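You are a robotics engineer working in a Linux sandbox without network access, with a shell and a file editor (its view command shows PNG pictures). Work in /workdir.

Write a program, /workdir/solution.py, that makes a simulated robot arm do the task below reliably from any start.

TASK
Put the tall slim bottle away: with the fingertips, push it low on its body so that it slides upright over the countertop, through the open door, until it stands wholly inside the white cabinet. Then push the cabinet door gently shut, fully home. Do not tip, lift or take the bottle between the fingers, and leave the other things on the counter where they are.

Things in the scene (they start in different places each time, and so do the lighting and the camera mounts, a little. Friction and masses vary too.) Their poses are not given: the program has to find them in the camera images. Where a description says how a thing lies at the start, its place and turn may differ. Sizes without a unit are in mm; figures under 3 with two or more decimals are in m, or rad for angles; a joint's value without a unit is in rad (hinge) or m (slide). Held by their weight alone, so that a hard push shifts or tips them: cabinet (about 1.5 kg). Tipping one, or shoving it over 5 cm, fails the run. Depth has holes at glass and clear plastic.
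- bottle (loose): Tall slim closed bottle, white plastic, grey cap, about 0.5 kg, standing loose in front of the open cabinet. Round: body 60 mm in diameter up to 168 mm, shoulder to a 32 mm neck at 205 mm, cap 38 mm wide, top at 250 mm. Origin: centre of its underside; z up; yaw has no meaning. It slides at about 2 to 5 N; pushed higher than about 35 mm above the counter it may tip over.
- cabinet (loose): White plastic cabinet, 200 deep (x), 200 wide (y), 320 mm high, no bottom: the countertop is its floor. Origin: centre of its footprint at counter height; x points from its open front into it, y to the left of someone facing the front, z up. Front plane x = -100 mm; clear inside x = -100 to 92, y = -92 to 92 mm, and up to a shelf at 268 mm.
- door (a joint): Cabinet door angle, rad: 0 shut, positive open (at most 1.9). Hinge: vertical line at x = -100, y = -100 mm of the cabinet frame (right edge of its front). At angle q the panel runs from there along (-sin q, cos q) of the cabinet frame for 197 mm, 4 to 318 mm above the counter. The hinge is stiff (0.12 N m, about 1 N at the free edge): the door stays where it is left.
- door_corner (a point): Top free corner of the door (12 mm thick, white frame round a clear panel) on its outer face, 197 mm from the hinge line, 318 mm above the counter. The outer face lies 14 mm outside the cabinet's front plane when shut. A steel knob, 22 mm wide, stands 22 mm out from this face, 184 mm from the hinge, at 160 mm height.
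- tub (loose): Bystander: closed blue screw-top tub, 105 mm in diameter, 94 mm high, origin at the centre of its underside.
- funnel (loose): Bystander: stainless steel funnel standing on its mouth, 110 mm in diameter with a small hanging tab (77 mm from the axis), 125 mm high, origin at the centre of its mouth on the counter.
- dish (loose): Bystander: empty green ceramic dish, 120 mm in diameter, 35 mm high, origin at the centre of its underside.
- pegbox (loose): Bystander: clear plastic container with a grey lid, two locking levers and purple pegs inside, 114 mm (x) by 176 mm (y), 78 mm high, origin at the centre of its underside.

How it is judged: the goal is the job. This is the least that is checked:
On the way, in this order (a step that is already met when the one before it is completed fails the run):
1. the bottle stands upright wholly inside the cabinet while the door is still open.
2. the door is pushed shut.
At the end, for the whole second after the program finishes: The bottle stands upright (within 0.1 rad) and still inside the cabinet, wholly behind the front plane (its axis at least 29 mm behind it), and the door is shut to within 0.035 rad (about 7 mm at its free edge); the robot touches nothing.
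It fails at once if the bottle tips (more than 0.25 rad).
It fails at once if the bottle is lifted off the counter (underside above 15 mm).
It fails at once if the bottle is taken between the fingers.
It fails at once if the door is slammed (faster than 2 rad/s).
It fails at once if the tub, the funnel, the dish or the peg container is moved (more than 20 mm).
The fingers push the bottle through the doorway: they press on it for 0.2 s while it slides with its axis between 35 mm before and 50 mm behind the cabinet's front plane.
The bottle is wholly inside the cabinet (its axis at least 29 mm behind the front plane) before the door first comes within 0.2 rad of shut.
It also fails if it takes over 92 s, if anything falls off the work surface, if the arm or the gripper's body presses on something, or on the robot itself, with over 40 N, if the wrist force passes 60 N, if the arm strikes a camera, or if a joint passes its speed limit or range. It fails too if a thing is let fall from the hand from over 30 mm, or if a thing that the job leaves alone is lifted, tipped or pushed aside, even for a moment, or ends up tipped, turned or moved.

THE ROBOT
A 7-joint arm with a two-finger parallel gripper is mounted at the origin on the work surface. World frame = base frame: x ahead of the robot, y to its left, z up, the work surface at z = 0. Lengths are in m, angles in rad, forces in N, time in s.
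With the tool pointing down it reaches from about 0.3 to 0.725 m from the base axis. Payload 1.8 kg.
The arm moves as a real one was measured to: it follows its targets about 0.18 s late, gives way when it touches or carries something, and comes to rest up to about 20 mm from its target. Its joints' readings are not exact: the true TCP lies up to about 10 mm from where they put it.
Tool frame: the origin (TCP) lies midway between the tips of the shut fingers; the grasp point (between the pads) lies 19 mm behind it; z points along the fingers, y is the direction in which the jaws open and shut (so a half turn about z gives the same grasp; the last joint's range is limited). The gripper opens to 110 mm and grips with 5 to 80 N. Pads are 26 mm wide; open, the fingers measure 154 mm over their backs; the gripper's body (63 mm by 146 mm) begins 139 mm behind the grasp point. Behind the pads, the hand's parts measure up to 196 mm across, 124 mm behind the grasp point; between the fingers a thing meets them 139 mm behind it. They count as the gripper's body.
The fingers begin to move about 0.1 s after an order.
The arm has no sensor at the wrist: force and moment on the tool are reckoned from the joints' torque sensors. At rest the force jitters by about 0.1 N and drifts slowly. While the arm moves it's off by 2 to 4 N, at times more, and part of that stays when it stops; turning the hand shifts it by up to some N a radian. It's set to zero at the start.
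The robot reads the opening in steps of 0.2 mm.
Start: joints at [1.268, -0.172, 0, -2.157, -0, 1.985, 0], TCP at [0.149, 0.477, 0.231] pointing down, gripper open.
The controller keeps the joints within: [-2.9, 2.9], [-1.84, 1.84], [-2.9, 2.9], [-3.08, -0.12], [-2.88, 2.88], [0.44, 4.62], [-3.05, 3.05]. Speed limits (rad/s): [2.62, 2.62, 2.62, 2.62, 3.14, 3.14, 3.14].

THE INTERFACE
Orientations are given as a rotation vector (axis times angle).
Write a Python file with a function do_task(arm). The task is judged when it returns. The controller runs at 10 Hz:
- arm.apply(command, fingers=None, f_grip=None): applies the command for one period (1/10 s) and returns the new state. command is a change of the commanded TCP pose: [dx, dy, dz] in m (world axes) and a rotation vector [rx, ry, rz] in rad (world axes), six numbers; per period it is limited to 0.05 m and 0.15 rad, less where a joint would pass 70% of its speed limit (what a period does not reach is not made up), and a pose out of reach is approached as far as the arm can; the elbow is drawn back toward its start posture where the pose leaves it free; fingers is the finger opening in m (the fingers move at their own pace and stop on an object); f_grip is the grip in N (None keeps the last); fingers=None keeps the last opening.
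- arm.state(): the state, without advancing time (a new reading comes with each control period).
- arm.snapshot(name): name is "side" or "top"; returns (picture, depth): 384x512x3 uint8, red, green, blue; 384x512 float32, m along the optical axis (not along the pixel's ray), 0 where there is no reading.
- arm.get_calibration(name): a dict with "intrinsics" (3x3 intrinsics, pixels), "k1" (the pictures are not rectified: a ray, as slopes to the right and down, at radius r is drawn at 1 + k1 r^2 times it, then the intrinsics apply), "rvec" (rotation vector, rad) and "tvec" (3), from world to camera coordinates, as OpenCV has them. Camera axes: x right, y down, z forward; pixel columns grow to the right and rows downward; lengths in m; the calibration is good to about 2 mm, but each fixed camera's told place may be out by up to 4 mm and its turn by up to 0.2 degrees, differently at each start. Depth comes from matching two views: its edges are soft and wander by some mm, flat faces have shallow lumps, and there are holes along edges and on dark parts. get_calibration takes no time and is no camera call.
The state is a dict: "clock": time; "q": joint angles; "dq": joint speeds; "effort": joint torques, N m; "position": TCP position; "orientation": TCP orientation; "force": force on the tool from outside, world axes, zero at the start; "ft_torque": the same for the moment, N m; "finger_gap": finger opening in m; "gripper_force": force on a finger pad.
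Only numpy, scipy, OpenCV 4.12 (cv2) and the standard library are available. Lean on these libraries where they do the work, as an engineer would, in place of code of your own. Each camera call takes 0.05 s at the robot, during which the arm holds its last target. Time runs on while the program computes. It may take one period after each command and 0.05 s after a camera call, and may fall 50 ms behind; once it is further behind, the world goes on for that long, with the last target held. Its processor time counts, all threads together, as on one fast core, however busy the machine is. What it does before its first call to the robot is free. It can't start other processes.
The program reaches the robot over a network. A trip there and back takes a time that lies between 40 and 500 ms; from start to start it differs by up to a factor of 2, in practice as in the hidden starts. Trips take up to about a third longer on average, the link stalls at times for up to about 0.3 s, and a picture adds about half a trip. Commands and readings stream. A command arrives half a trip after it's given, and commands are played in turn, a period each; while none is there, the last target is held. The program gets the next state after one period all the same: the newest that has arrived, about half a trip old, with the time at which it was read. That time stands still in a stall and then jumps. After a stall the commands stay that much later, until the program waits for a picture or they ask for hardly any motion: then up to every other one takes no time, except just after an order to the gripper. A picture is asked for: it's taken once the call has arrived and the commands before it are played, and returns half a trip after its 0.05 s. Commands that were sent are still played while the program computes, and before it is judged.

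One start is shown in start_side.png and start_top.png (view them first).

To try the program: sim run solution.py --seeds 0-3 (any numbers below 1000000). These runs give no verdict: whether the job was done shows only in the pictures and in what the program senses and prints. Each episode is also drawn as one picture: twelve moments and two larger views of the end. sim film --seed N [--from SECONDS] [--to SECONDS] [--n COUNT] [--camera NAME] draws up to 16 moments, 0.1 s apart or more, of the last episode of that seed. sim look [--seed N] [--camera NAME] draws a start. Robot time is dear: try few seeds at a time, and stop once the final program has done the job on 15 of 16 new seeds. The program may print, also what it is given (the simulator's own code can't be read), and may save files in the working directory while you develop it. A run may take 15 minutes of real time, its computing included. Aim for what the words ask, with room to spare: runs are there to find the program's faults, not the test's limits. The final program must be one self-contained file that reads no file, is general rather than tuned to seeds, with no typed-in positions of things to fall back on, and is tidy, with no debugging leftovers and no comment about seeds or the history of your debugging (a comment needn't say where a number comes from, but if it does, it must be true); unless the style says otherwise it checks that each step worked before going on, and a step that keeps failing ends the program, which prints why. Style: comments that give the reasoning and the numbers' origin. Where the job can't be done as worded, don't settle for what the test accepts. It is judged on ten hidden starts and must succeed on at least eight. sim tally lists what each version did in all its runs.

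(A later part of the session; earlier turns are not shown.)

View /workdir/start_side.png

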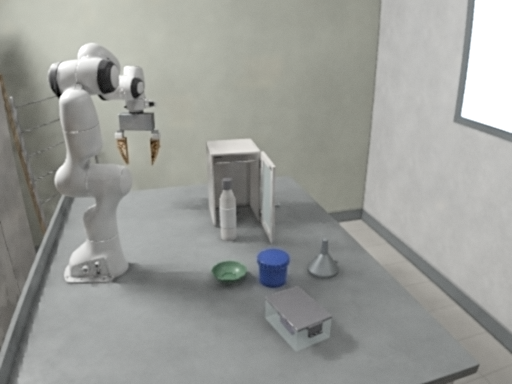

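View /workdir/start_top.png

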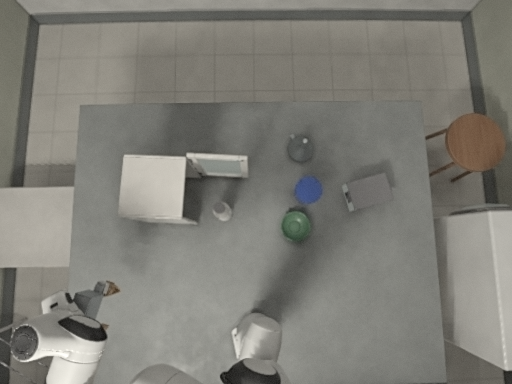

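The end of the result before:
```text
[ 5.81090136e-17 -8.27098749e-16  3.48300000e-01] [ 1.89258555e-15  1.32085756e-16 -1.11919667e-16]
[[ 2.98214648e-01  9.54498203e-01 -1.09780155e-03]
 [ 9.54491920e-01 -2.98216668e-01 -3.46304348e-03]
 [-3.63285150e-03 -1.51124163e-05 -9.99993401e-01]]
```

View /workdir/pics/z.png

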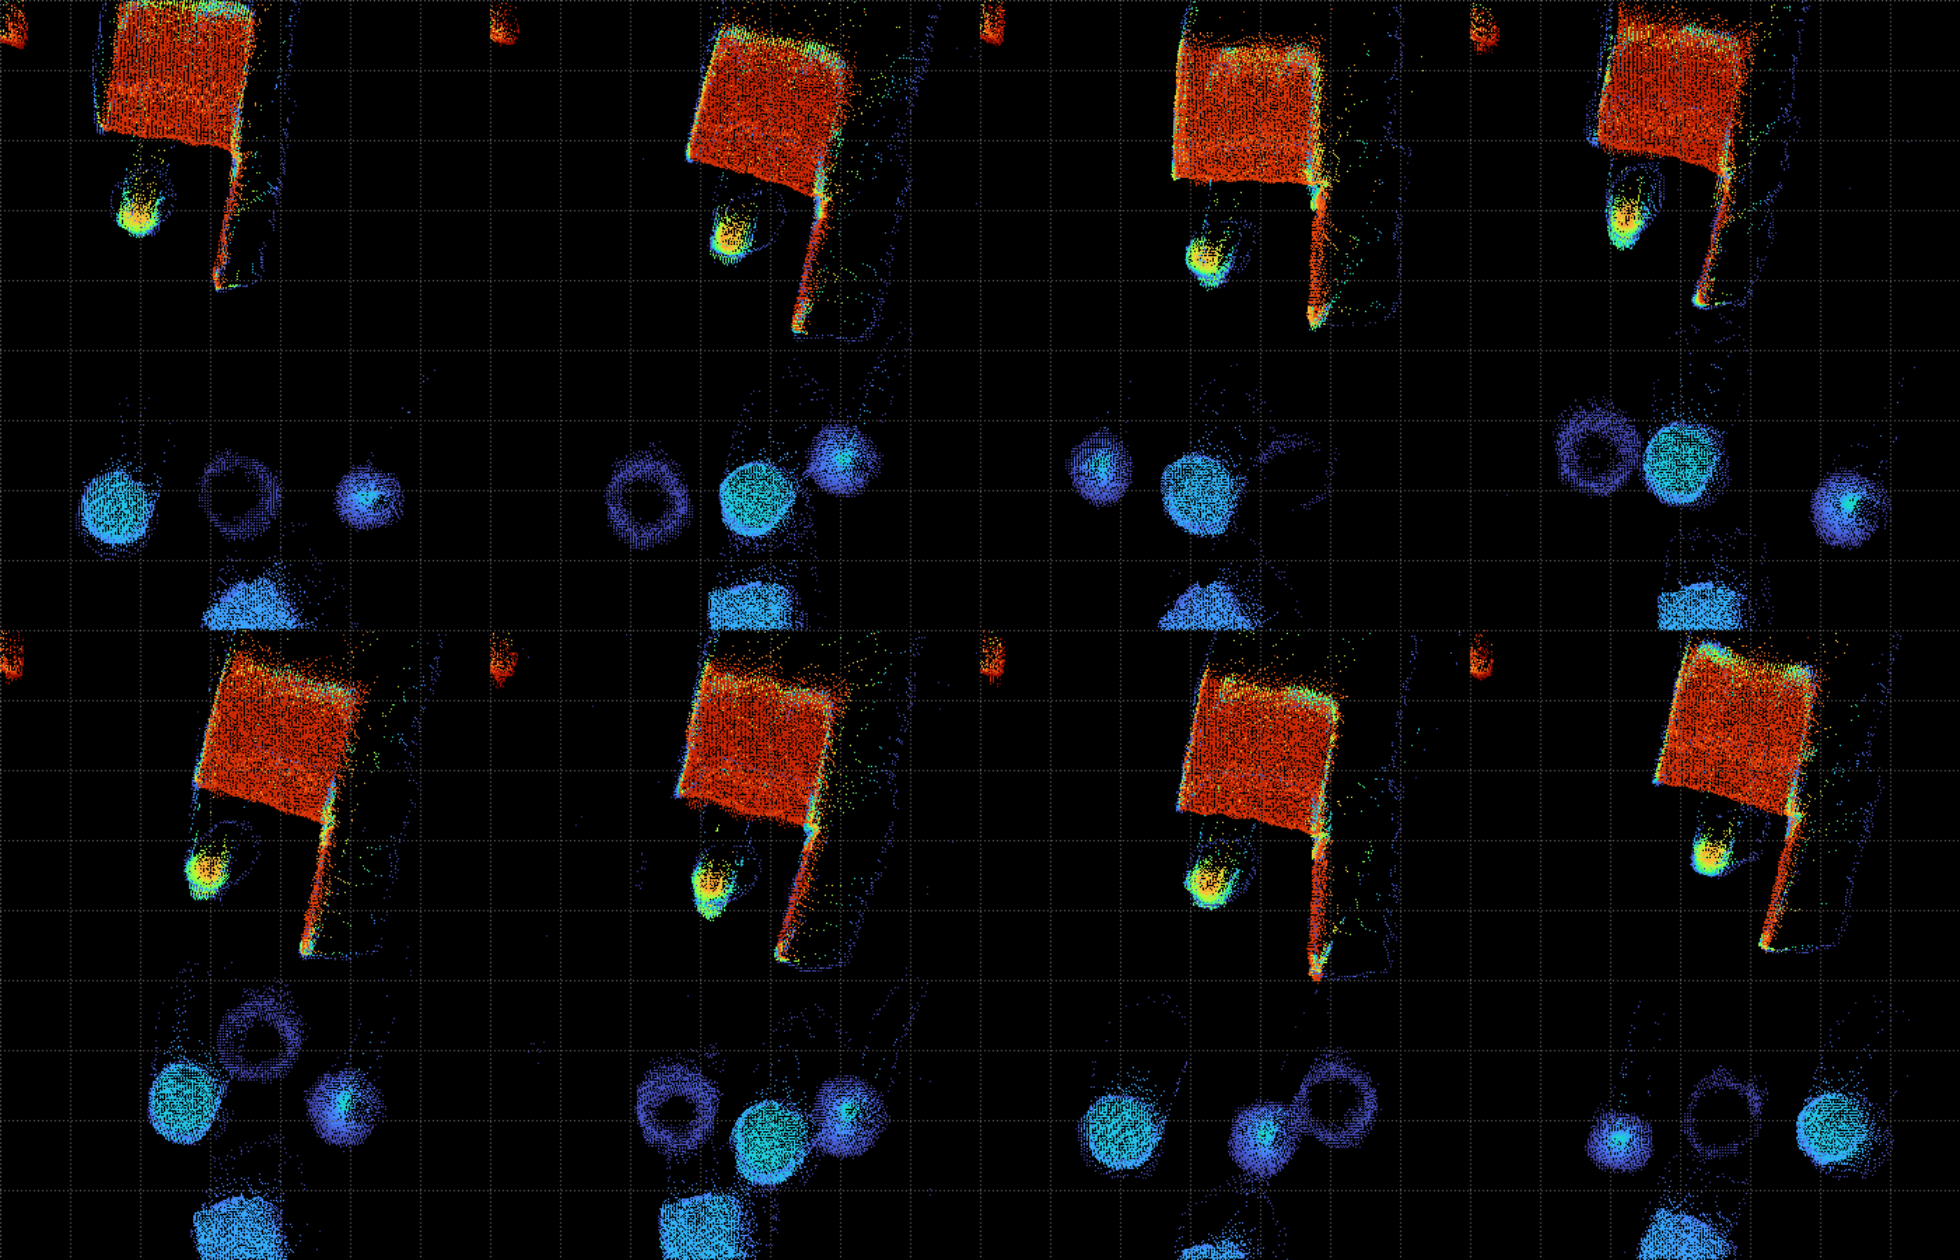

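```bash
cd /workdir; cat > exp1.py <<'E'
import numpy as np, pickle, time
from scipy.spatial.transform import Rotation as Rot
def tool(yaw,t,roll=0):
    z=np.array([np.cos(t)*np.cos(yaw),np.cos(t)*np.sin(yaw),-np.sin(t)]);x=np.array([np.sin(yaw),-np.cos(yaw),0])
    return Rot.from_matrix(np.c_[x,np.cross(z,x),z])*Rot.from_rotvec([0,0,roll])
def do_task(arm):
    s=arm.state();C=[s['position'].copy(),Rot.from_rotvec(s['orientation'])];log=[];shots=[]
    def go(p,R=None,T=2,hold=10):
        p0,R0=C;p=np.array(p);w=((R or R0)*R0.inv()).as_rotvec();n=int(T*10)
        for i in range(1,n+1+hold):
            u=min(i/n,1);u=u*u*(3-2*u);pn=p0+u*(p-p0);Rn=Rot.from_rotvec(u*w)*R0
            s=arm.apply(np.r_[pn-C[0],(Rn*C[1].inv()).as_rotvec()],fingers=0,f_grip=20);C[:]=pn,Rn
            log.append((pn,Rn.as_rotvec(),s))
        print(round(s['clock'],1),p,((s['position']-p)*1e3).round(1),(Rot.from_rotvec(s['orientation'])*C[1].inv()).as_rotvec().round(3),s['q'].round(2),s['force'].round(1),s['finger_gap'])
    def shot():
        shots.append(dict(state=arm.state(),**{n:arm.snapshot(n) for n in('side','top')}))
    go([.15,.45,.42],T=1.5,hold=0)
    go([.42,.05,.42],tool(1.4,.9),T=3.5);shot()
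    go([.42,.03,.2],T=2,hold=0)
    go([.42,.03,.05],T=2);shot()
    go([.42,.06,.05],T=2);go([.42,.03,.05],T=2);go([.43,.03,.05],T=1);go([.42,.03,.05],T=1)
    go([.42,.03,.45],T=2.5,hold=0)
    go([.42,.15,.88],tool(1.4,.0),T=4);shot()
    go([.42,.15,.88],tool(1.4,.0,1.57),T=2);shot()
    pickle.dump(dict(log=log,shots=shots,cal={n:arm.get_calibration(n) for n in('side','top')}),open('data/exp1.pkl','wb'))
E
sim run exp1.py --seeds 0; ls pics; cat > v1.py <<'E'
import numpy as np,pickle,cv2
d=pickle.load(open('data/exp1.pkl','rb'));rows=[]
def proj(P,c): return cv2.projectPoints(np.array(P,float).reshape(-1,3),c['rvec'],c['tvec'],c['intrinsics'],np.array([c['k1'],0,0,0]))[0][:,0]
for n in('side','top'):
    r=[]
    for s in d['shots']:
        u=proj(s['state']['position'],d['cal'][n])[0];k=4.5
        M=np.array([[k,0,(130 if n=='top' else 240)-k*u[0]],[0,k,(240 if n=='top' else 400)-k*u[1]]])
        im=cv2.warpAffine(s[n][0],M,(480,480),flags=cv2.INTER_CUBIC);cv2.circle(im,tuple((M@np.r_[u,1]).astype(int)),2,(0,255,0),-1);r.append(im)
    rows.append(np.hstack(r))
cv2.imwrite('pics/z.png',np.vstack(rows)[...,::-1])
E
python3 v1.py
```

View /workdir/pics/z.png

```text
seed 0: ran (35.59 s)
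  peaks (forces smoothed over 0.04 s; joint_speed as a share of its limit): {'wrist_N': 1.01, 'joint_speed': 0.38}
  printed:
    1.4 [0.15 0.45 0.42] [ -2.4   7.7 -33.3] [ 0.014 -0.002 -0.009] [ 1.27 -0.24 -0.01 -1.84  0.    1.6  -0.  ] [-1.2  0.5  0.2] 0.000462
    5.9 [0.42 0.05 0.42] [-1.6  0.2 -6.6] [-0.012  0.004 -0.008] [ 0.39 -0.58 -0.58 -2.15  0.35  1.68  0.03] [ 3.4 -4.7 -1.3] 0.000462
    8.5 [0.42 0.03 0.2 ] [-5.4  2.9 22.5] [-0.009  0.017  0.005] [ 0.18 -0.41 -0.53 -2.49  0.49  1.97 -0.36] [ 2.  -6.6 -0.2] 0.000462
    11.5 [0.42 0.03 0.05] [-7.9  2.5 -0.4] [-0.005  0.019  0.005] [-0.07 -0.   -0.27 -2.59  0.86  2.22 -0.84] [ 1.9 -4.1 -2.3] 0.000462
    15.1 [0.42 0.06 0.05] [-3.   0.8 -2.8] [-0.003  0.009  0.02 ] [-0.18 -0.   -0.09 -2.61  0.91  2.26 -0.84] [ 2.6 -5.3 -0.6] 0.000462
    18.1 [0.42 0.03 0.05] [ 0.2  1.6 -2.7] [-0.013 -0.001 -0.022] [-0.27 -0.   -0.06 -2.6   0.9   2.26 -0.85] [ 1.6 -5.3 -1.9] 0.000462
    20.1 [0.43 0.03 0.05] [-0.6  1.  -1.9] [-0.016 -0.008 -0.015] [-0.29  0.01 -0.03 -2.58  0.9   2.26 -0.85] [ 3.8 -2.5  0.9] 0.000462
    22.1 [0.42 0.03 0.05] [ 5.8 -0.3 -3.7] [-0.013 -0.001 -0.021] [-0.31  0.01 -0.02 -2.58  0.9   2.26 -0.85] [ 3.8 -2.6 -1.8] 0.000462
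    24.6 [0.42 0.03 0.45] [  5.    3.4 -51.7] [ 0.001 -0.023 -0.005] [-0.32 -0.43 -0.1  -2.14  0.62  1.55 -0.28] [ 3.4 -4.3 -0.7] 0.000462
    29.6 [0.42 0.15 0.88] [ 2.6  4.7 -6.9] [-0.011 -0.006  0.006] [ 0.52 -0.44 -0.68 -1.57  1.29  1.53  0.33] [ 2.8 -4.3 -1.9] 0.000462
    33.5 [0.42 0.15 0.88] [ 2.6  5.  -5.2] [-0.025 -0.001  0.001] [ 0.97 -0.66 -0.8  -1.58  0.95  1.77  2.01] [-0.7 -2.6 -4.6] 0.000462
seed 0 drawn, picture: /workdir/pics/film_9_0.png
1 run
all.png
film_9_0.png
z.png
```

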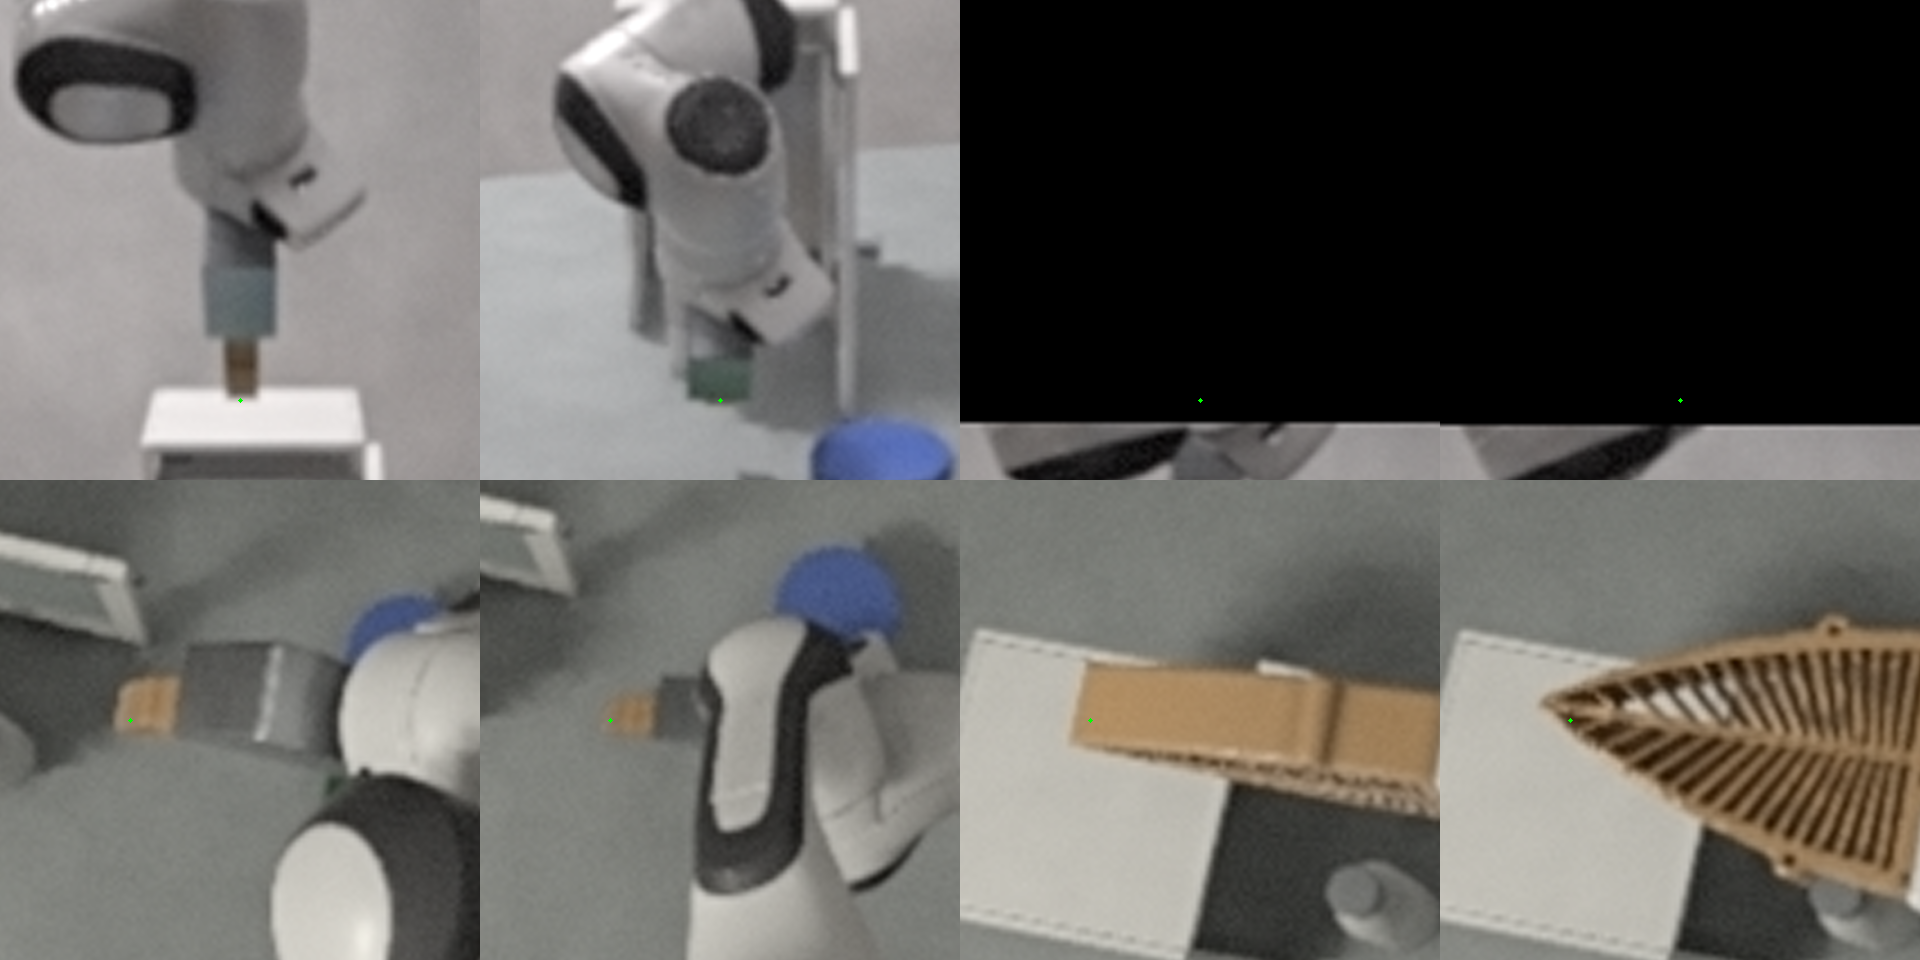

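View /workdir/pics/film_9_0.png

```bash
cd /workdir; cat > v2.py <<'E'
import numpy as np,pickle
np.set_printoptions(suppress=True,linewidth=200)
d=pickle.load(open('data/exp1.pkl','rb'))
for p,r,s in d['log'][85:225]: print('%.2f'%s['clock'],(p*1e3).round(1),(s['position']*1e3).round(1),s['force'].round(1),s['q'].round(3))
E
python3 v2.py
```

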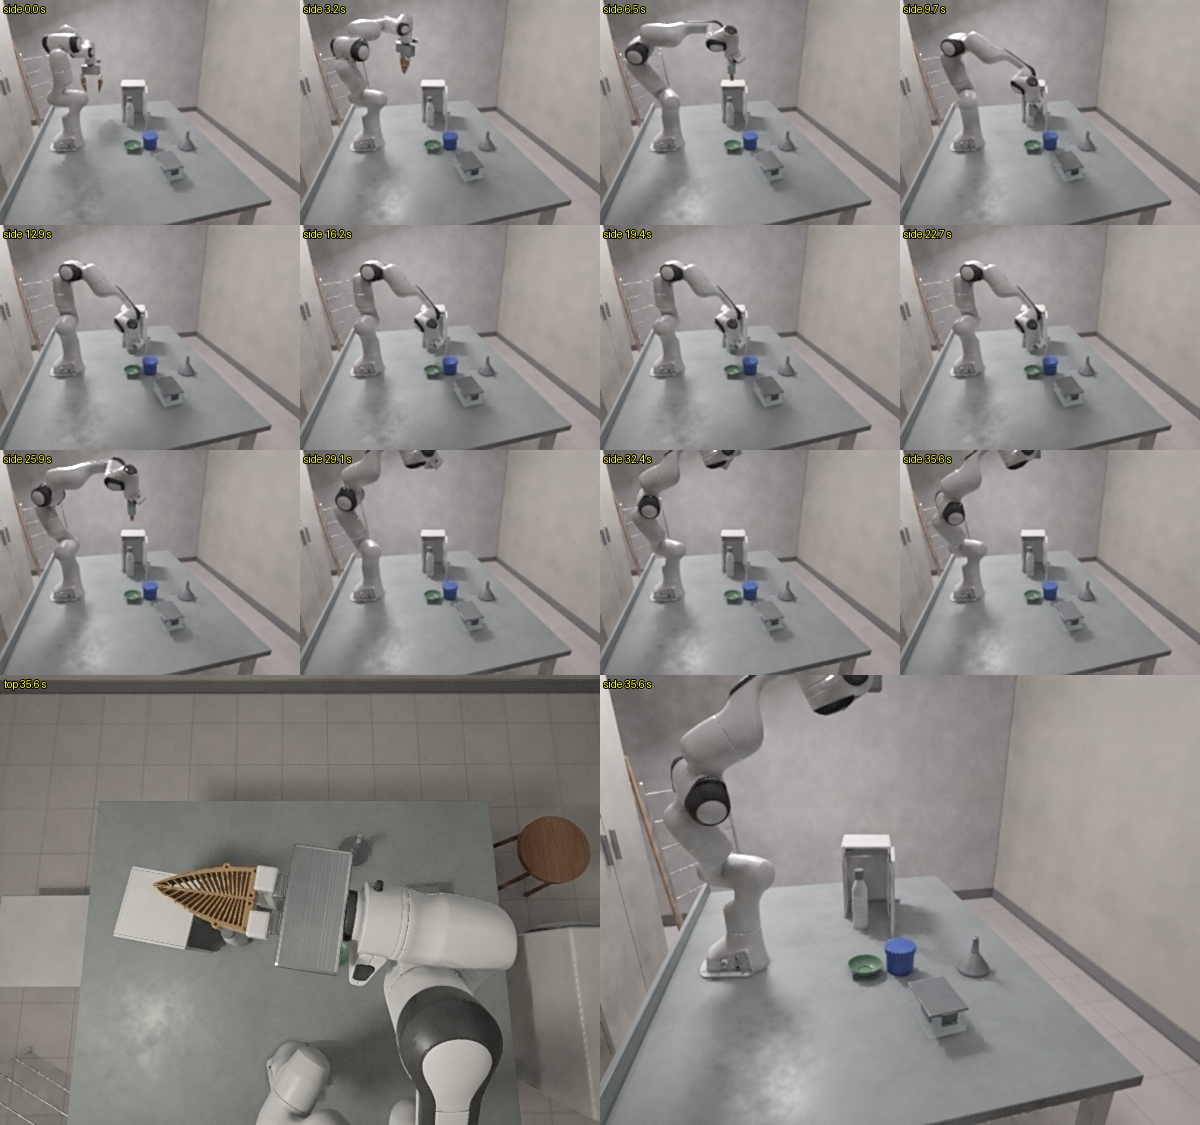

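```text
9.12 [420.   30.  167.6] [415.2  30.8 195.9] [ 2.2 -5.1  0.3] [ 0.124 -0.352 -0.489 -2.519  0.541  2.01  -0.442]
9.23 [420.   30.  157.7] [415.5  31.  191.5] [ 1.9 -4.2  0. ] [ 0.115 -0.344 -0.481 -2.526  0.551  2.019 -0.455]
9.34 [420.   30.  147.2] [415.5  31.2 184.8] [ 5.6 -3.5 -0.4] [ 0.107 -0.332 -0.474 -2.534  0.564  2.031 -0.473]
9.42 [420.   30.  136.2] [415.4  31.3 178.9] [ 2.3 -6.3 -1. ] [ 0.102 -0.321 -0.47  -2.541  0.575  2.042 -0.488]
9.55 [420.  30. 125.] [415.3  31.6 166.8] [ 1.2 -3.7  0. ] [ 0.095 -0.297 -0.463 -2.553  0.597  2.063 -0.518]
9.65 [420.   30.  113.8] [415.3  31.9 156.7] [ 1.6 -6.4  0.5] [ 0.09  -0.276 -0.457 -2.561  0.616  2.08  -0.544]
9.72 [420.   30.  102.8] [415.3  32.  149.7] [ 3.3 -4.3 -1.1] [ 0.086 -0.261 -0.454 -2.567  0.63   2.092 -0.562]
9.83 [420.   30.   92.3] [415.3  32.2 137. ] [ 4.2 -3.3 -0.1] [ 0.081 -0.232 -0.447 -2.575  0.656  2.112 -0.596]
9.94 [420.   30.   82.4] [415.3  32.4 125.1] [ 3.5 -4.5 -0.8] [ 0.076 -0.204 -0.44  -2.582  0.682  2.131 -0.628]
10.03 [420.   30.   73.4] [415.3  32.5 115. ] [ 1.9 -2.3 -1.2] [ 0.071 -0.179 -0.433 -2.586  0.705  2.145 -0.657]
10.13 [420.   30.   65.6] [415.3  32.6 104.2] [ 5.4 -4.2 -0.5] [ 0.065 -0.151 -0.425 -2.589  0.731  2.161 -0.687]
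10.24 [420.   30.   59.1] [415.3  32.6  92.9] [ 3.3 -2.5  0.7] [ 0.058 -0.121 -0.414 -2.591  0.758  2.175 -0.719]
10.33 [420.   30.   54.2] [415.3  32.6  84. ] [ 3.2 -3.7 -0.4] [ 0.051 -0.096 -0.405 -2.592  0.781  2.186 -0.745]
10.42 [420.   30.   51.1] [415.1  32.6  76.4] [ 3.  -4.7 -0.1] [ 0.043 -0.075 -0.395 -2.592  0.8    2.195 -0.767]
10.55 [420.  30.  50.] [414.5  32.6  65.6] [ 2.4 -3.6  0.6] [ 0.031 -0.045 -0.379 -2.592  0.826  2.207 -0.797]
10.63 [420.  30.  50.] [413.9  32.7  60. ] [ 4.  -5.6 -0.7] [ 0.022 -0.03  -0.369 -2.592  0.839  2.213 -0.812]
10.75 [420.  30.  50.] [413.   32.7  54. ] [ 1.6 -4.  -0.8] [ 0.01  -0.014 -0.354 -2.592  0.852  2.219 -0.827]
10.80 [420.  30.  50.] [412.7  32.7  52.3] [ 3.2 -4.  -0.4] [ 0.004 -0.009 -0.348 -2.592  0.856  2.221 -0.832]
10.93 [420.  30.  50.] [412.1  32.7  49.8] [ 2.4 -3.5 -2.3] [-0.011 -0.003 -0.332 -2.592  0.86   2.223 -0.838]
11.04 [420.  30.  50.] [412.1  32.6  49.7] [ 3.2 -3.8 -1.9] [-0.023 -0.002 -0.32  -2.592  0.86   2.223 -0.838]
11.15 [420.  30.  50.] [412.1  32.5  49.7] [ 2.5 -4.2 -2.3] [-0.035 -0.002 -0.308 -2.592  0.86   2.224 -0.838]
11.23 [420.  30.  50.] [412.1  32.5  49.7] [ 2.4 -4.2 -2.6] [-0.044 -0.002 -0.3   -2.592  0.86   2.224 -0.838]
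11.32 [420.  30.  50.] [412.1  32.4  49.6] [ 1.9 -4.4 -2.8] [-0.053 -0.002 -0.291 -2.592  0.86   2.224 -0.838]
11.40 [420.  30.  50.] [412.1  32.4  49.6] [ 1.8 -4.2 -2.3] [-0.061 -0.002 -0.283 -2.592  0.86   2.224 -0.838]
11.53 [420.  30.  50.] [412.1  32.5  49.6] [ 1.9 -4.1 -2.3] [-0.073 -0.002 -0.27  -2.592  0.86   2.224 -0.838]
12.22 [420.   30.2  50. ] [412.1  32.4  49.6] [ 3.  -3.9 -3. ] [-0.108 -0.002 -0.236 -2.592  0.86   2.224 -0.838]
12.33 [420.   30.8  50. ] [412.1  32.4  49.6] [ 2.8 -3.6 -2.4] [-0.108 -0.002 -0.236 -2.592  0.86   2.224 -0.838]
12.41 [420.   31.8  50. ] [412.1  32.4  49.6] [ 2.3 -3.7 -2.6] [-0.108 -0.002 -0.236 -2.592  0.86   2.224 -0.838]
12.52 [420.   33.1  50. ] [412.1  32.5  49.6] [ 3.6 -3.7 -2.5] [-0.11  -0.002 -0.233 -2.592  0.86   2.224 -0.838]
12.62 [420.   34.7  50. ] [412.2  32.8  49.7] [ 3.2 -3.5 -2.1] [-0.116 -0.002 -0.227 -2.592  0.861  2.224 -0.838]
12.72 [420.   36.5  50. ] [412.5  33.3  49.7] [ 3.4 -3.5 -1.1] [-0.122 -0.002 -0.219 -2.592  0.862  2.224 -0.838]
12.80 [420.   38.5  50. ] [412.8  34.   49.8] [ 5.  -2.5 -1.3] [-0.127 -0.002 -0.213 -2.592  0.863  2.225 -0.838]
12.91 [420.   40.6  50. ] [413.3  35.2  49.9] [ 2.9 -5.2  0.1] [-0.133 -0.002 -0.204 -2.592  0.866  2.226 -0.838]
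13.03 [420.   42.8  50. ] [414.1  37.   50. ] [ 3.6 -4.9 -0.5] [-0.138 -0.002 -0.193 -2.592  0.869  2.228 -0.838]
13.12 [420.  45.  50.] [414.7  38.6  50.1] [ 2.4 -4.5  0.2] [-0.142 -0.002 -0.185 -2.592  0.872  2.229 -0.838]
13.20 [420.   47.2  50. ] [415.3  40.   50.3] [ 2.7 -5.1  0. ] [-0.144 -0.002 -0.179 -2.592  0.875  2.23  -0.838]
13.32 [420.   49.4  50. ] [416.2  42.4  50.4] [ 0.2 -5.7  0.3] [-0.148 -0.002 -0.169 -2.592  0.879  2.233 -0.838]
13.43 [420.   51.5  50. ] [416.7  44.5  50.2] [ 0.8 -2.6 -0.7] [-0.151 -0.002 -0.161 -2.593  0.883  2.235 -0.838]
13.53 [420.   53.5  50. ] [416.8  46.7  49.9] [ 1.8 -2.6  0.7] [-0.153 -0.002 -0.153 -2.594  0.887  2.238 -0.838]
13.62 [420.   55.3  50. ] [416.8  48.9  49.4] [ 4.1 -7.  -1.4] [-0.154 -0.002 -0.146 -2.596  0.892  2.241 -0.838]
13.73 [420.   56.9  50. ] [416.8  51.3  48.9] [ 5.2 -4.5 -1.2] [-0.156 -0.002 -0.138 -2.598  0.896  2.245 -0.838]
13.83 [420.   58.2  50. ] [416.9  53.3  48.5] [ 2.2 -4.7 -0.3] [-0.157 -0.002 -0.132 -2.6    0.9    2.247 -0.838]
13.92 [420.   59.2  50. ] [416.9  54.9  48.3] [ 1.4 -4.5 -0.3] [-0.158 -0.002 -0.126 -2.601  0.903  2.249 -0.838]
14.03 [420.   59.8  50. ] [416.9  56.8  47.9] [ 2.8 -3.3 -1.4] [-0.159 -0.002 -0.12  -2.602  0.907  2.252 -0.838]
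14.10 [420.  60.  50.] [417.   57.9  47.7] [ 2.3 -4.1  0.2] [-0.16  -0.002 -0.116 -2.603  0.909  2.253 -0.838]
14.22 [420.  60.  50.] [417.   59.4  47.5] [ 1.6 -3.5  0.4] [-0.162 -0.002 -0.111 -2.604  0.912  2.255 -0.838]
14.32 [420.  60.  50.] [417.   60.3  47.3] [ 2.3 -4.6 -0.7] [-0.163 -0.002 -0.107 -2.605  0.913  2.257 -0.838]
14.41 [420.  60.  50.] [417.   60.8  47.2] [ 3.  -5.3 -0.1] [-0.165 -0.002 -0.104 -2.605  0.914  2.257 -0.838]
14.53 [420.  60.  50.] [417.   61.   47.2] [ 2.7 -5.6  0.1] [-0.167 -0.002 -0.101 -2.605  0.915  2.258 -0.838]
14.62 [420.  60.  50.] [417.   61.   47.2] [ 2.9 -5.9 -0.3] [-0.17  -0.002 -0.099 -2.605  0.915  2.258 -0.838]
14.73 [420.  60.  50.] [417.   60.8  47.1] [ 2.9 -5.2 -1. ] [-0.172 -0.002 -0.096 -2.605  0.915  2.258 -0.838]
14.82 [420.  60.  50.] [417.   60.7  47.2] [ 3.1 -5.2 -0.9] [-0.175 -0.002 -0.094 -2.605  0.915  2.258 -0.838]
14.91 [420.  60.  50.] [417.   60.7  47.2] [ 3.1 -5.3 -0.9] [-0.176 -0.002 -0.092 -2.605  0.915  2.258 -0.838]
15.02 [420.  60.  50.] [417.   60.8  47.2] [ 3.  -5.2 -0.9] [-0.179 -0.002 -0.09  -2.605  0.915  2.258 -0.838]
15.12 [420.  60.  50.] [417.   60.8  47.2] [ 2.6 -5.3 -0.6] [-0.181 -0.002 -0.088 -2.605  0.915  2.258 -0.838]
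15.23 [420.   59.8  50. ] [417.   60.8  47.2] [ 2.8 -5.8 -0.5] [-0.183 -0.002 -0.086 -2.605  0.915  2.258 -0.838]
15.32 [420.   59.2  50. ] [417.   60.8  47.2] [ 2.8 -5.6 -0.5] [-0.184 -0.002 -0.084 -2.605  0.915  2.258 -0.838]
15.43 [420.   58.2  50. ] [417.   60.8  47.2] [ 2.8 -5.7 -0.5] [-0.186 -0.002 -0.083 -2.605  0.915  2.258 -0.838]
15.53 [420.   56.9  50. ] [417.   60.7  47.2] [ 2.4 -6.  -0.9] [-0.188 -0.002 -0.081 -2.605  0.915  2.258 -0.838]
15.60 [420.   55.3  50. ] [417.1  60.6  47.2] [ 3.1 -6.1 -0.7] [-0.189 -0.002 -0.08  -2.605  0.915  2.258 -0.838]
15.70 [420.   53.5  50. ] [417.1  60.1  47.2] [ 4.8 -3.6 -0.1] [-0.191 -0.002 -0.079 -2.605  0.915  2.258 -0.838]
15.80 [420.   51.5  50. ] [417.2  59.3  47.2] [ 3.1 -3.3 -2. ] [-0.194 -0.002 -0.078 -2.605  0.915  2.258 -0.838]
15.93 [420.   49.4  50. ] [417.4  57.9  47.2] [ 2.5 -1.2 -1.7] [-0.198 -0.002 -0.078 -2.605  0.915  2.258 -0.838]
16.01 [420.   47.2  50. ] [417.6  56.7  47.2] [ 2.3 -2.7  0.4] [-0.2   -0.002 -0.078 -2.605  0.915  2.258 -0.838]
16.12 [420.  45.  50.] [417.8  54.9  47.2] [ 1.7 -3.4 -0.4] [-0.205 -0.002 -0.078 -2.605  0.915  2.258 -0.838]
16.23 [420.   42.8  50. ] [418.1  53.1  47.2] [ 2.9 -3.7  0.8] [-0.209 -0.002 -0.078 -2.605  0.915  2.258 -0.838]
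16.32 [420.   40.6  50. ] [418.3  51.3  47.2] [ 0.1 -4.1  0.6] [-0.213 -0.002 -0.078 -2.605  0.915  2.258 -0.838]
16.40 [420.   38.5  50. ] [418.5  49.9  47.2] [ 1.8 -4.6 -1.5] [-0.217 -0.002 -0.078 -2.605  0.915  2.258 -0.838]
16.52 [420.   36.5  50. ] [418.7  47.5  47.2] [ 3.7 -4.8 -1.4] [-0.222 -0.002 -0.078 -2.605  0.915  2.258 -0.84 ]
16.62 [420.   34.7  50. ] [419.   45.5  47.2] [ 1.1 -3.2 -1. ] [-0.227 -0.002 -0.078 -2.605  0.915  2.258 -0.842]
16.73 [420.   33.1  50. ] [419.2  43.4  47.2] [ 2.6 -3.6 -0.1] [-0.232 -0.002 -0.078 -2.605  0.915  2.258 -0.845]
16.83 [420.   31.8  50. ] [419.3  41.2  47.1] [ 3.3 -3.8 -0.2] [-0.237 -0.002 -0.078 -2.605  0.913  2.258 -0.847]
16.91 [420.   30.8  50. ] [419.4  39.5  47.1] [ 3.9 -6.1 -0.7] [-0.24  -0.002 -0.078 -2.604  0.911  2.258 -0.848]
17.03 [420.   30.2  50. ] [419.7  36.9  47.2] [ 2.8 -3.5  1.9] [-0.245 -0.002 -0.078 -2.603  0.907  2.258 -0.849]
17.11 [420.  30.  50.] [419.9  35.5  47.3] [ 3. -4.  1.] [-0.248 -0.002 -0.078 -2.602  0.906  2.258 -0.85 ]
17.22 [420.  30.  50.] [420.   33.7  47.3] [ 2.3 -4.1 -0.8] [-0.251 -0.002 -0.078 -2.602  0.903  2.258 -0.851]
17.32 [420.  30.  50.] [420.1  32.4  47.3] [ 2.4 -5.  -1. ] [-0.254 -0.002 -0.078 -2.601  0.902  2.258 -0.851]
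17.43 [420.  30.  50.] [420.2  31.6  47.3] [ 2.8 -6.4 -0.8] [-0.257 -0.002 -0.077 -2.601  0.901  2.258 -0.852]
17.51 [420.  30.  50.] [420.2  31.3  47.3] [ 2.1 -8.4 -1.8] [-0.258 -0.002 -0.076 -2.601  0.901  2.258 -0.852]
17.61 [420.  30.  50.] [420.2  31.4  47.3] [ 1.3 -7.2 -2.6] [-0.26  -0.002 -0.074 -2.601  0.901  2.258 -0.852]
17.72 [420.  30.  50.] [420.2  31.5  47.3] [ 1.1 -6.1 -2.6] [-0.262 -0.002 -0.071 -2.601  0.901  2.258 -0.852]
17.80 [420.  30.  50.] [420.2  31.6  47.3] [ 0.8 -5.5 -2.1] [-0.264 -0.002 -0.07  -2.601  0.901  2.258 -0.852]
17.93 [420.  30.  50.] [420.2  31.6  47.3] [ 1.1 -5.5 -2.1] [-0.266 -0.002 -0.067 -2.601  0.901  2.258 -0.852]
18.02 [420.  30.  50.] [420.2  31.6  47.3] [ 1.6 -5.5 -1.8] [-0.268 -0.002 -0.065 -2.601  0.901  2.258 -0.852]
18.11 [420.  30.  50.] [420.2  31.6  47.3] [ 1.6 -5.3 -1.9] [-0.27  -0.002 -0.064 -2.601  0.901  2.258 -0.852]
18.18 [420.3  30.   50. ] [420.2  31.6  47.3] [ 1.8 -5.2 -2.1] [-0.271 -0.002 -0.063 -2.601  0.901  2.258 -0.852]
18.32 [421.  30.  50.] [420.2  31.5  47.3] [ 1.5 -5.7 -2. ] [-0.273 -0.002 -0.06  -2.601  0.901  2.258 -0.852]
18.38 [422.2  30.   50. ] [420.2  31.6  47.3] [ 1.4 -5.5 -1.9] [-0.274 -0.002 -0.059 -2.601  0.901  2.258 -0.852]
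18.52 [423.5  30.   50. ] [420.2  31.6  47.4] [ 1.8 -5.7 -1.1] [-0.277 -0.002 -0.057 -2.601  0.901  2.258 -0.852]
18.62 [425.  30.  50.] [420.5  31.6  47.5] [ 1.3 -4.4 -2.4] [-0.278 -0.002 -0.055 -2.6    0.901  2.258 -0.852]
18.68 [426.5  30.   50. ] [420.7  31.5  47.6] [ 2.  -3.9 -1.7] [-0.278 -0.002 -0.055 -2.6    0.901  2.258 -0.852]
18.82 [427.8  30.   50. ] [421.7  31.5  48.2] [ 1.7 -4.  -1.4] [-0.28  -0.002 -0.052 -2.598  0.901  2.258 -0.852]
18.91 [429.  30.  50.] [422.6  31.5  48.6] [ 5.3 -6.5 -0.9] [-0.281 -0.002 -0.051 -2.596  0.901  2.258 -0.852]
19.02 [429.7  30.   50. ] [424.   31.4  48.9] [ 3.1 -5.8 -0.8] [-0.282 -0.    -0.049 -2.593  0.901  2.258 -0.852]
19.12 [430.  30.  50.] [425.4  31.4  49. ] [ 3.6 -2.8  0.3] [-0.283  0.002 -0.047 -2.589  0.901  2.258 -0.852]
19.23 [430.  30.  50.] [426.9  31.3  48.9] [ 2.7 -2.5 -0.3] [-0.284  0.006 -0.045 -2.584  0.901  2.258 -0.852]
19.32 [430.  30.  50.] [427.9  31.2  48.7] [ 1.5 -4.4 -1.3] [-0.284  0.009 -0.043 -2.581  0.901  2.258 -0.852]
19.43 [430.  30.  50.] [428.8  31.1  48.5] [ 2.4 -4.2 -1.4] [-0.286  0.012 -0.041 -2.578  0.901  2.258 -0.852]
19.52 [430.  30.  50.] [429.2  31.1  48.3] [ 3.5 -4.  -0.6] [-0.287  0.014 -0.04  -2.577  0.901  2.258 -0.852]
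19.61 [430.  30.  50.] [429.4  31.   48.2] [ 4.5 -2.5  0.1] [-0.288  0.015 -0.039 -2.576  0.901  2.258 -0.852]
19.73 [430.  30.  50.] [429.4  31.   48.1] [ 4.  -2.8  0.9] [-0.289  0.015 -0.037 -2.576  0.901  2.258 -0.852]
19.79 [430.  30.  50.] [429.4  31.   48.1] [ 3.8 -2.7  0.8] [-0.29   0.015 -0.037 -2.576  0.901  2.258 -0.852]
19.93 [430.  30.  50.] [429.4  31.   48.1] [ 3.9 -2.6  0.5] [-0.292  0.015 -0.035 -2.576  0.901  2.258 -0.852]
20.03 [430.  30.  50.] [429.4  30.9  48.1] [ 4.  -2.8  0.8] [-0.293  0.015 -0.034 -2.576  0.901  2.258 -0.852]
20.12 [430.  30.  50.] [429.4  31.   48.1] [ 3.8 -2.5  0.9] [-0.294  0.015 -0.033 -2.576  0.901  2.258 -0.852]
20.23 [429.7  30.   50. ] [429.4  31.   48.1] [ 4.  -2.7  0.7] [-0.295  0.015 -0.032 -2.576  0.901  2.258 -0.852]
20.30 [429.  30.  50.] [429.4  31.   48.1] [ 3.9 -2.7  0.9] [-0.296  0.015 -0.031 -2.576  0.901  2.258 -0.852]
20.40 [427.8  30.   50. ] [429.4  31.   48.1] [ 3.8 -2.9  0.7] [-0.297  0.015 -0.03  -2.576  0.901  2.258 -0.852]
20.52 [426.5  30.   50. ] [429.4  31.   48.1] [ 4.4 -3.   0.7] [-0.298  0.015 -0.029 -2.576  0.901  2.258 -0.852]
20.62 [425.  30.  50.] [429.4  30.9  48.1] [ 4.4 -2.6  0.3] [-0.299  0.015 -0.028 -2.576  0.901  2.258 -0.852]
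20.73 [423.5  30.   50. ] [429.5  30.7  48.1] [ 4.4 -2.4  1. ] [-0.3    0.015 -0.027 -2.576  0.901  2.258 -0.852]
20.82 [422.2  30.   50. ] [429.5  30.5  48.1] [ 3.5 -3.4  1.4] [-0.301  0.015 -0.027 -2.576  0.901  2.258 -0.852]
20.91 [421.  30.  50.] [429.5  30.2  48.1] [ 2.4 -3.7 -0.7] [-0.302  0.015 -0.027 -2.576  0.901  2.258 -0.852]
21.00 [420.3  30.   50. ] [429.4  30.   48.2] [ 2.6 -3.3  0.3] [-0.303  0.015 -0.026 -2.576  0.901  2.257 -0.852]
21.12 [420.  30.  50.] [429.1  29.7  48.1] [ 2.2 -4.   0.1] [-0.305  0.015 -0.026 -2.576  0.901  2.256 -0.852]
21.23 [420.  30.  50.] [428.3  29.6  47.7] [ 2.9 -3.5  2.1] [-0.306  0.015 -0.026 -2.578  0.9    2.256 -0.852]
21.33 [420.  30.  50.] [427.1  29.5  47. ] [ 1.9 -2.9  0.8] [-0.307  0.015 -0.026 -2.58   0.9    2.256 -0.852]
21.40 [420.  30.  50.] [426.5  29.6  46.7] [ 3.7 -3.6  0.9] [-0.307  0.015 -0.026 -2.581  0.9    2.256 -0.852]
21.52 [420.  30.  50.] [425.9  29.6  46.4] [ 3.2 -2.5 -1.5] [-0.308  0.015 -0.026 -2.582  0.9    2.256 -0.852]
21.62 [420.  30.  50.] [425.8  29.7  46.3] [ 3.5 -3.1 -2.2] [-0.308  0.015 -0.025 -2.582  0.9    2.256 -0.852]
21.72 [420.  30.  50.] [425.8  29.7  46.3] [ 3.8 -3.  -2.2] [-0.308  0.015 -0.025 -2.582  0.9    2.256 -0.852]
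21.82 [420.  30.  50.] [425.8  29.7  46.3] [ 4.  -2.5 -2. ] [-0.309  0.015 -0.025 -2.582  0.9    2.256 -0.852]
21.92 [420.  30.  50.] [425.8  29.7  46.3] [ 3.8 -2.7 -1.6] [-0.309  0.015 -0.024 -2.582  0.9    2.256 -0.852]
21.98 [420.  30.  50.] [425.8  29.7  46.3] [ 3.8 -2.6 -1.6] [-0.309  0.015 -0.024 -2.582  0.9    2.256 -0.852]
22.12 [420.  30.  50.] [425.8  29.7  46.3] [ 3.8 -2.6 -1.8] [-0.31   0.015 -0.024 -2.582  0.9    2.256 -0.852]
22.15 [420.   30.   51.9] [425.8  29.7  46.3] [ 3.6 -2.5 -1.8] [-0.31   0.015 -0.024 -2.582  0.9    2.256 -0.852]
22.15 [420.   30.   57.3] [425.8  29.7  46.3] [ 3.6 -2.5 -1.8] [-0.31   0.015 -0.024 -2.582  0.9    2.256 -0.852]
22.41 [420.   30.   65.9] [425.8  29.7  46.3] [ 4.  -2.5 -1.9] [-0.31   0.015 -0.023 -2.582  0.9    2.256 -0.852]
22.53 [420.   30.   77.4] [425.8  29.7  46.3] [ 3.9 -2.6 -1.8] [-0.311  0.015 -0.023 -2.582  0.9    2.256 -0.852]
22.62 [420.   30.   91.6] [425.6  29.7  46.3] [ 3.5 -3.2 -1.9] [-0.311  0.015 -0.023 -2.582  0.899  2.256 -0.852]
22.73 [420.   30.  108.1] [424.6  29.9  46.6] [ 3.6 -4.6 -3.3] [-0.312  0.014 -0.023 -2.582  0.895  2.252 -0.852]
22.83 [420.   30.  126.5] [423.5  30.4  49.8] [ 1.9 -3.1 -1.1] [-0.314  0.006 -0.023 -2.582  0.887  2.243 -0.851]
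22.93 [420.   30.  146.7] [422.9  30.8  56.8] [ 2.1 -3.1 -2.8] [-0.318 -0.011 -0.023 -2.582  0.873  2.227 -0.84 ]
23.02 [420.   30.  168.2] [423.   31.2  67.1] [ 2.6 -5.7 -2.5] [-0.322 -0.036 -0.023 -2.58   0.856  2.206 -0.819]
23.12 [420.   30.  190.8] [423.9  31.7  81.9] [ 2.8 -3.8 -0.7] [-0.327 -0.07  -0.023 -2.577  0.833  2.178 -0.788]
23.21 [420.   30.  214.2] [424.9  32.2  96.5] [ 4.3 -3.5  1.8] [-0.331 -0.103 -0.023 -2.572  0.813  2.15  -0.758]
23.32 [420.  30. 238.] [426.   33.  119.4] [ 3.1 -4.1 -2.1] [-0.336 -0.153 -0.023 -2.561  0.784  2.106 -0.712]
23.43 [420.  30. 262.] [426.6  33.8 142.5] [ 2.  -3.5  0.3] [-0.341 -0.2   -0.024 -2.547  0.757  2.06  -0.668]
23.52 [420.   30.  285.8] [426.9  34.2 163.1] [ 3.3 -4.1 -1.7] [-0.344 -0.238 -0.027 -2.532  0.736  2.019 -0.63 ]
23.63 [420.   30.  309.2] [426.9  34.6 188.4] [ 2.6 -4.8  1.5] [-0.345 -0.281 -0.033 -2.508  0.713  1.967 -0.586]
```

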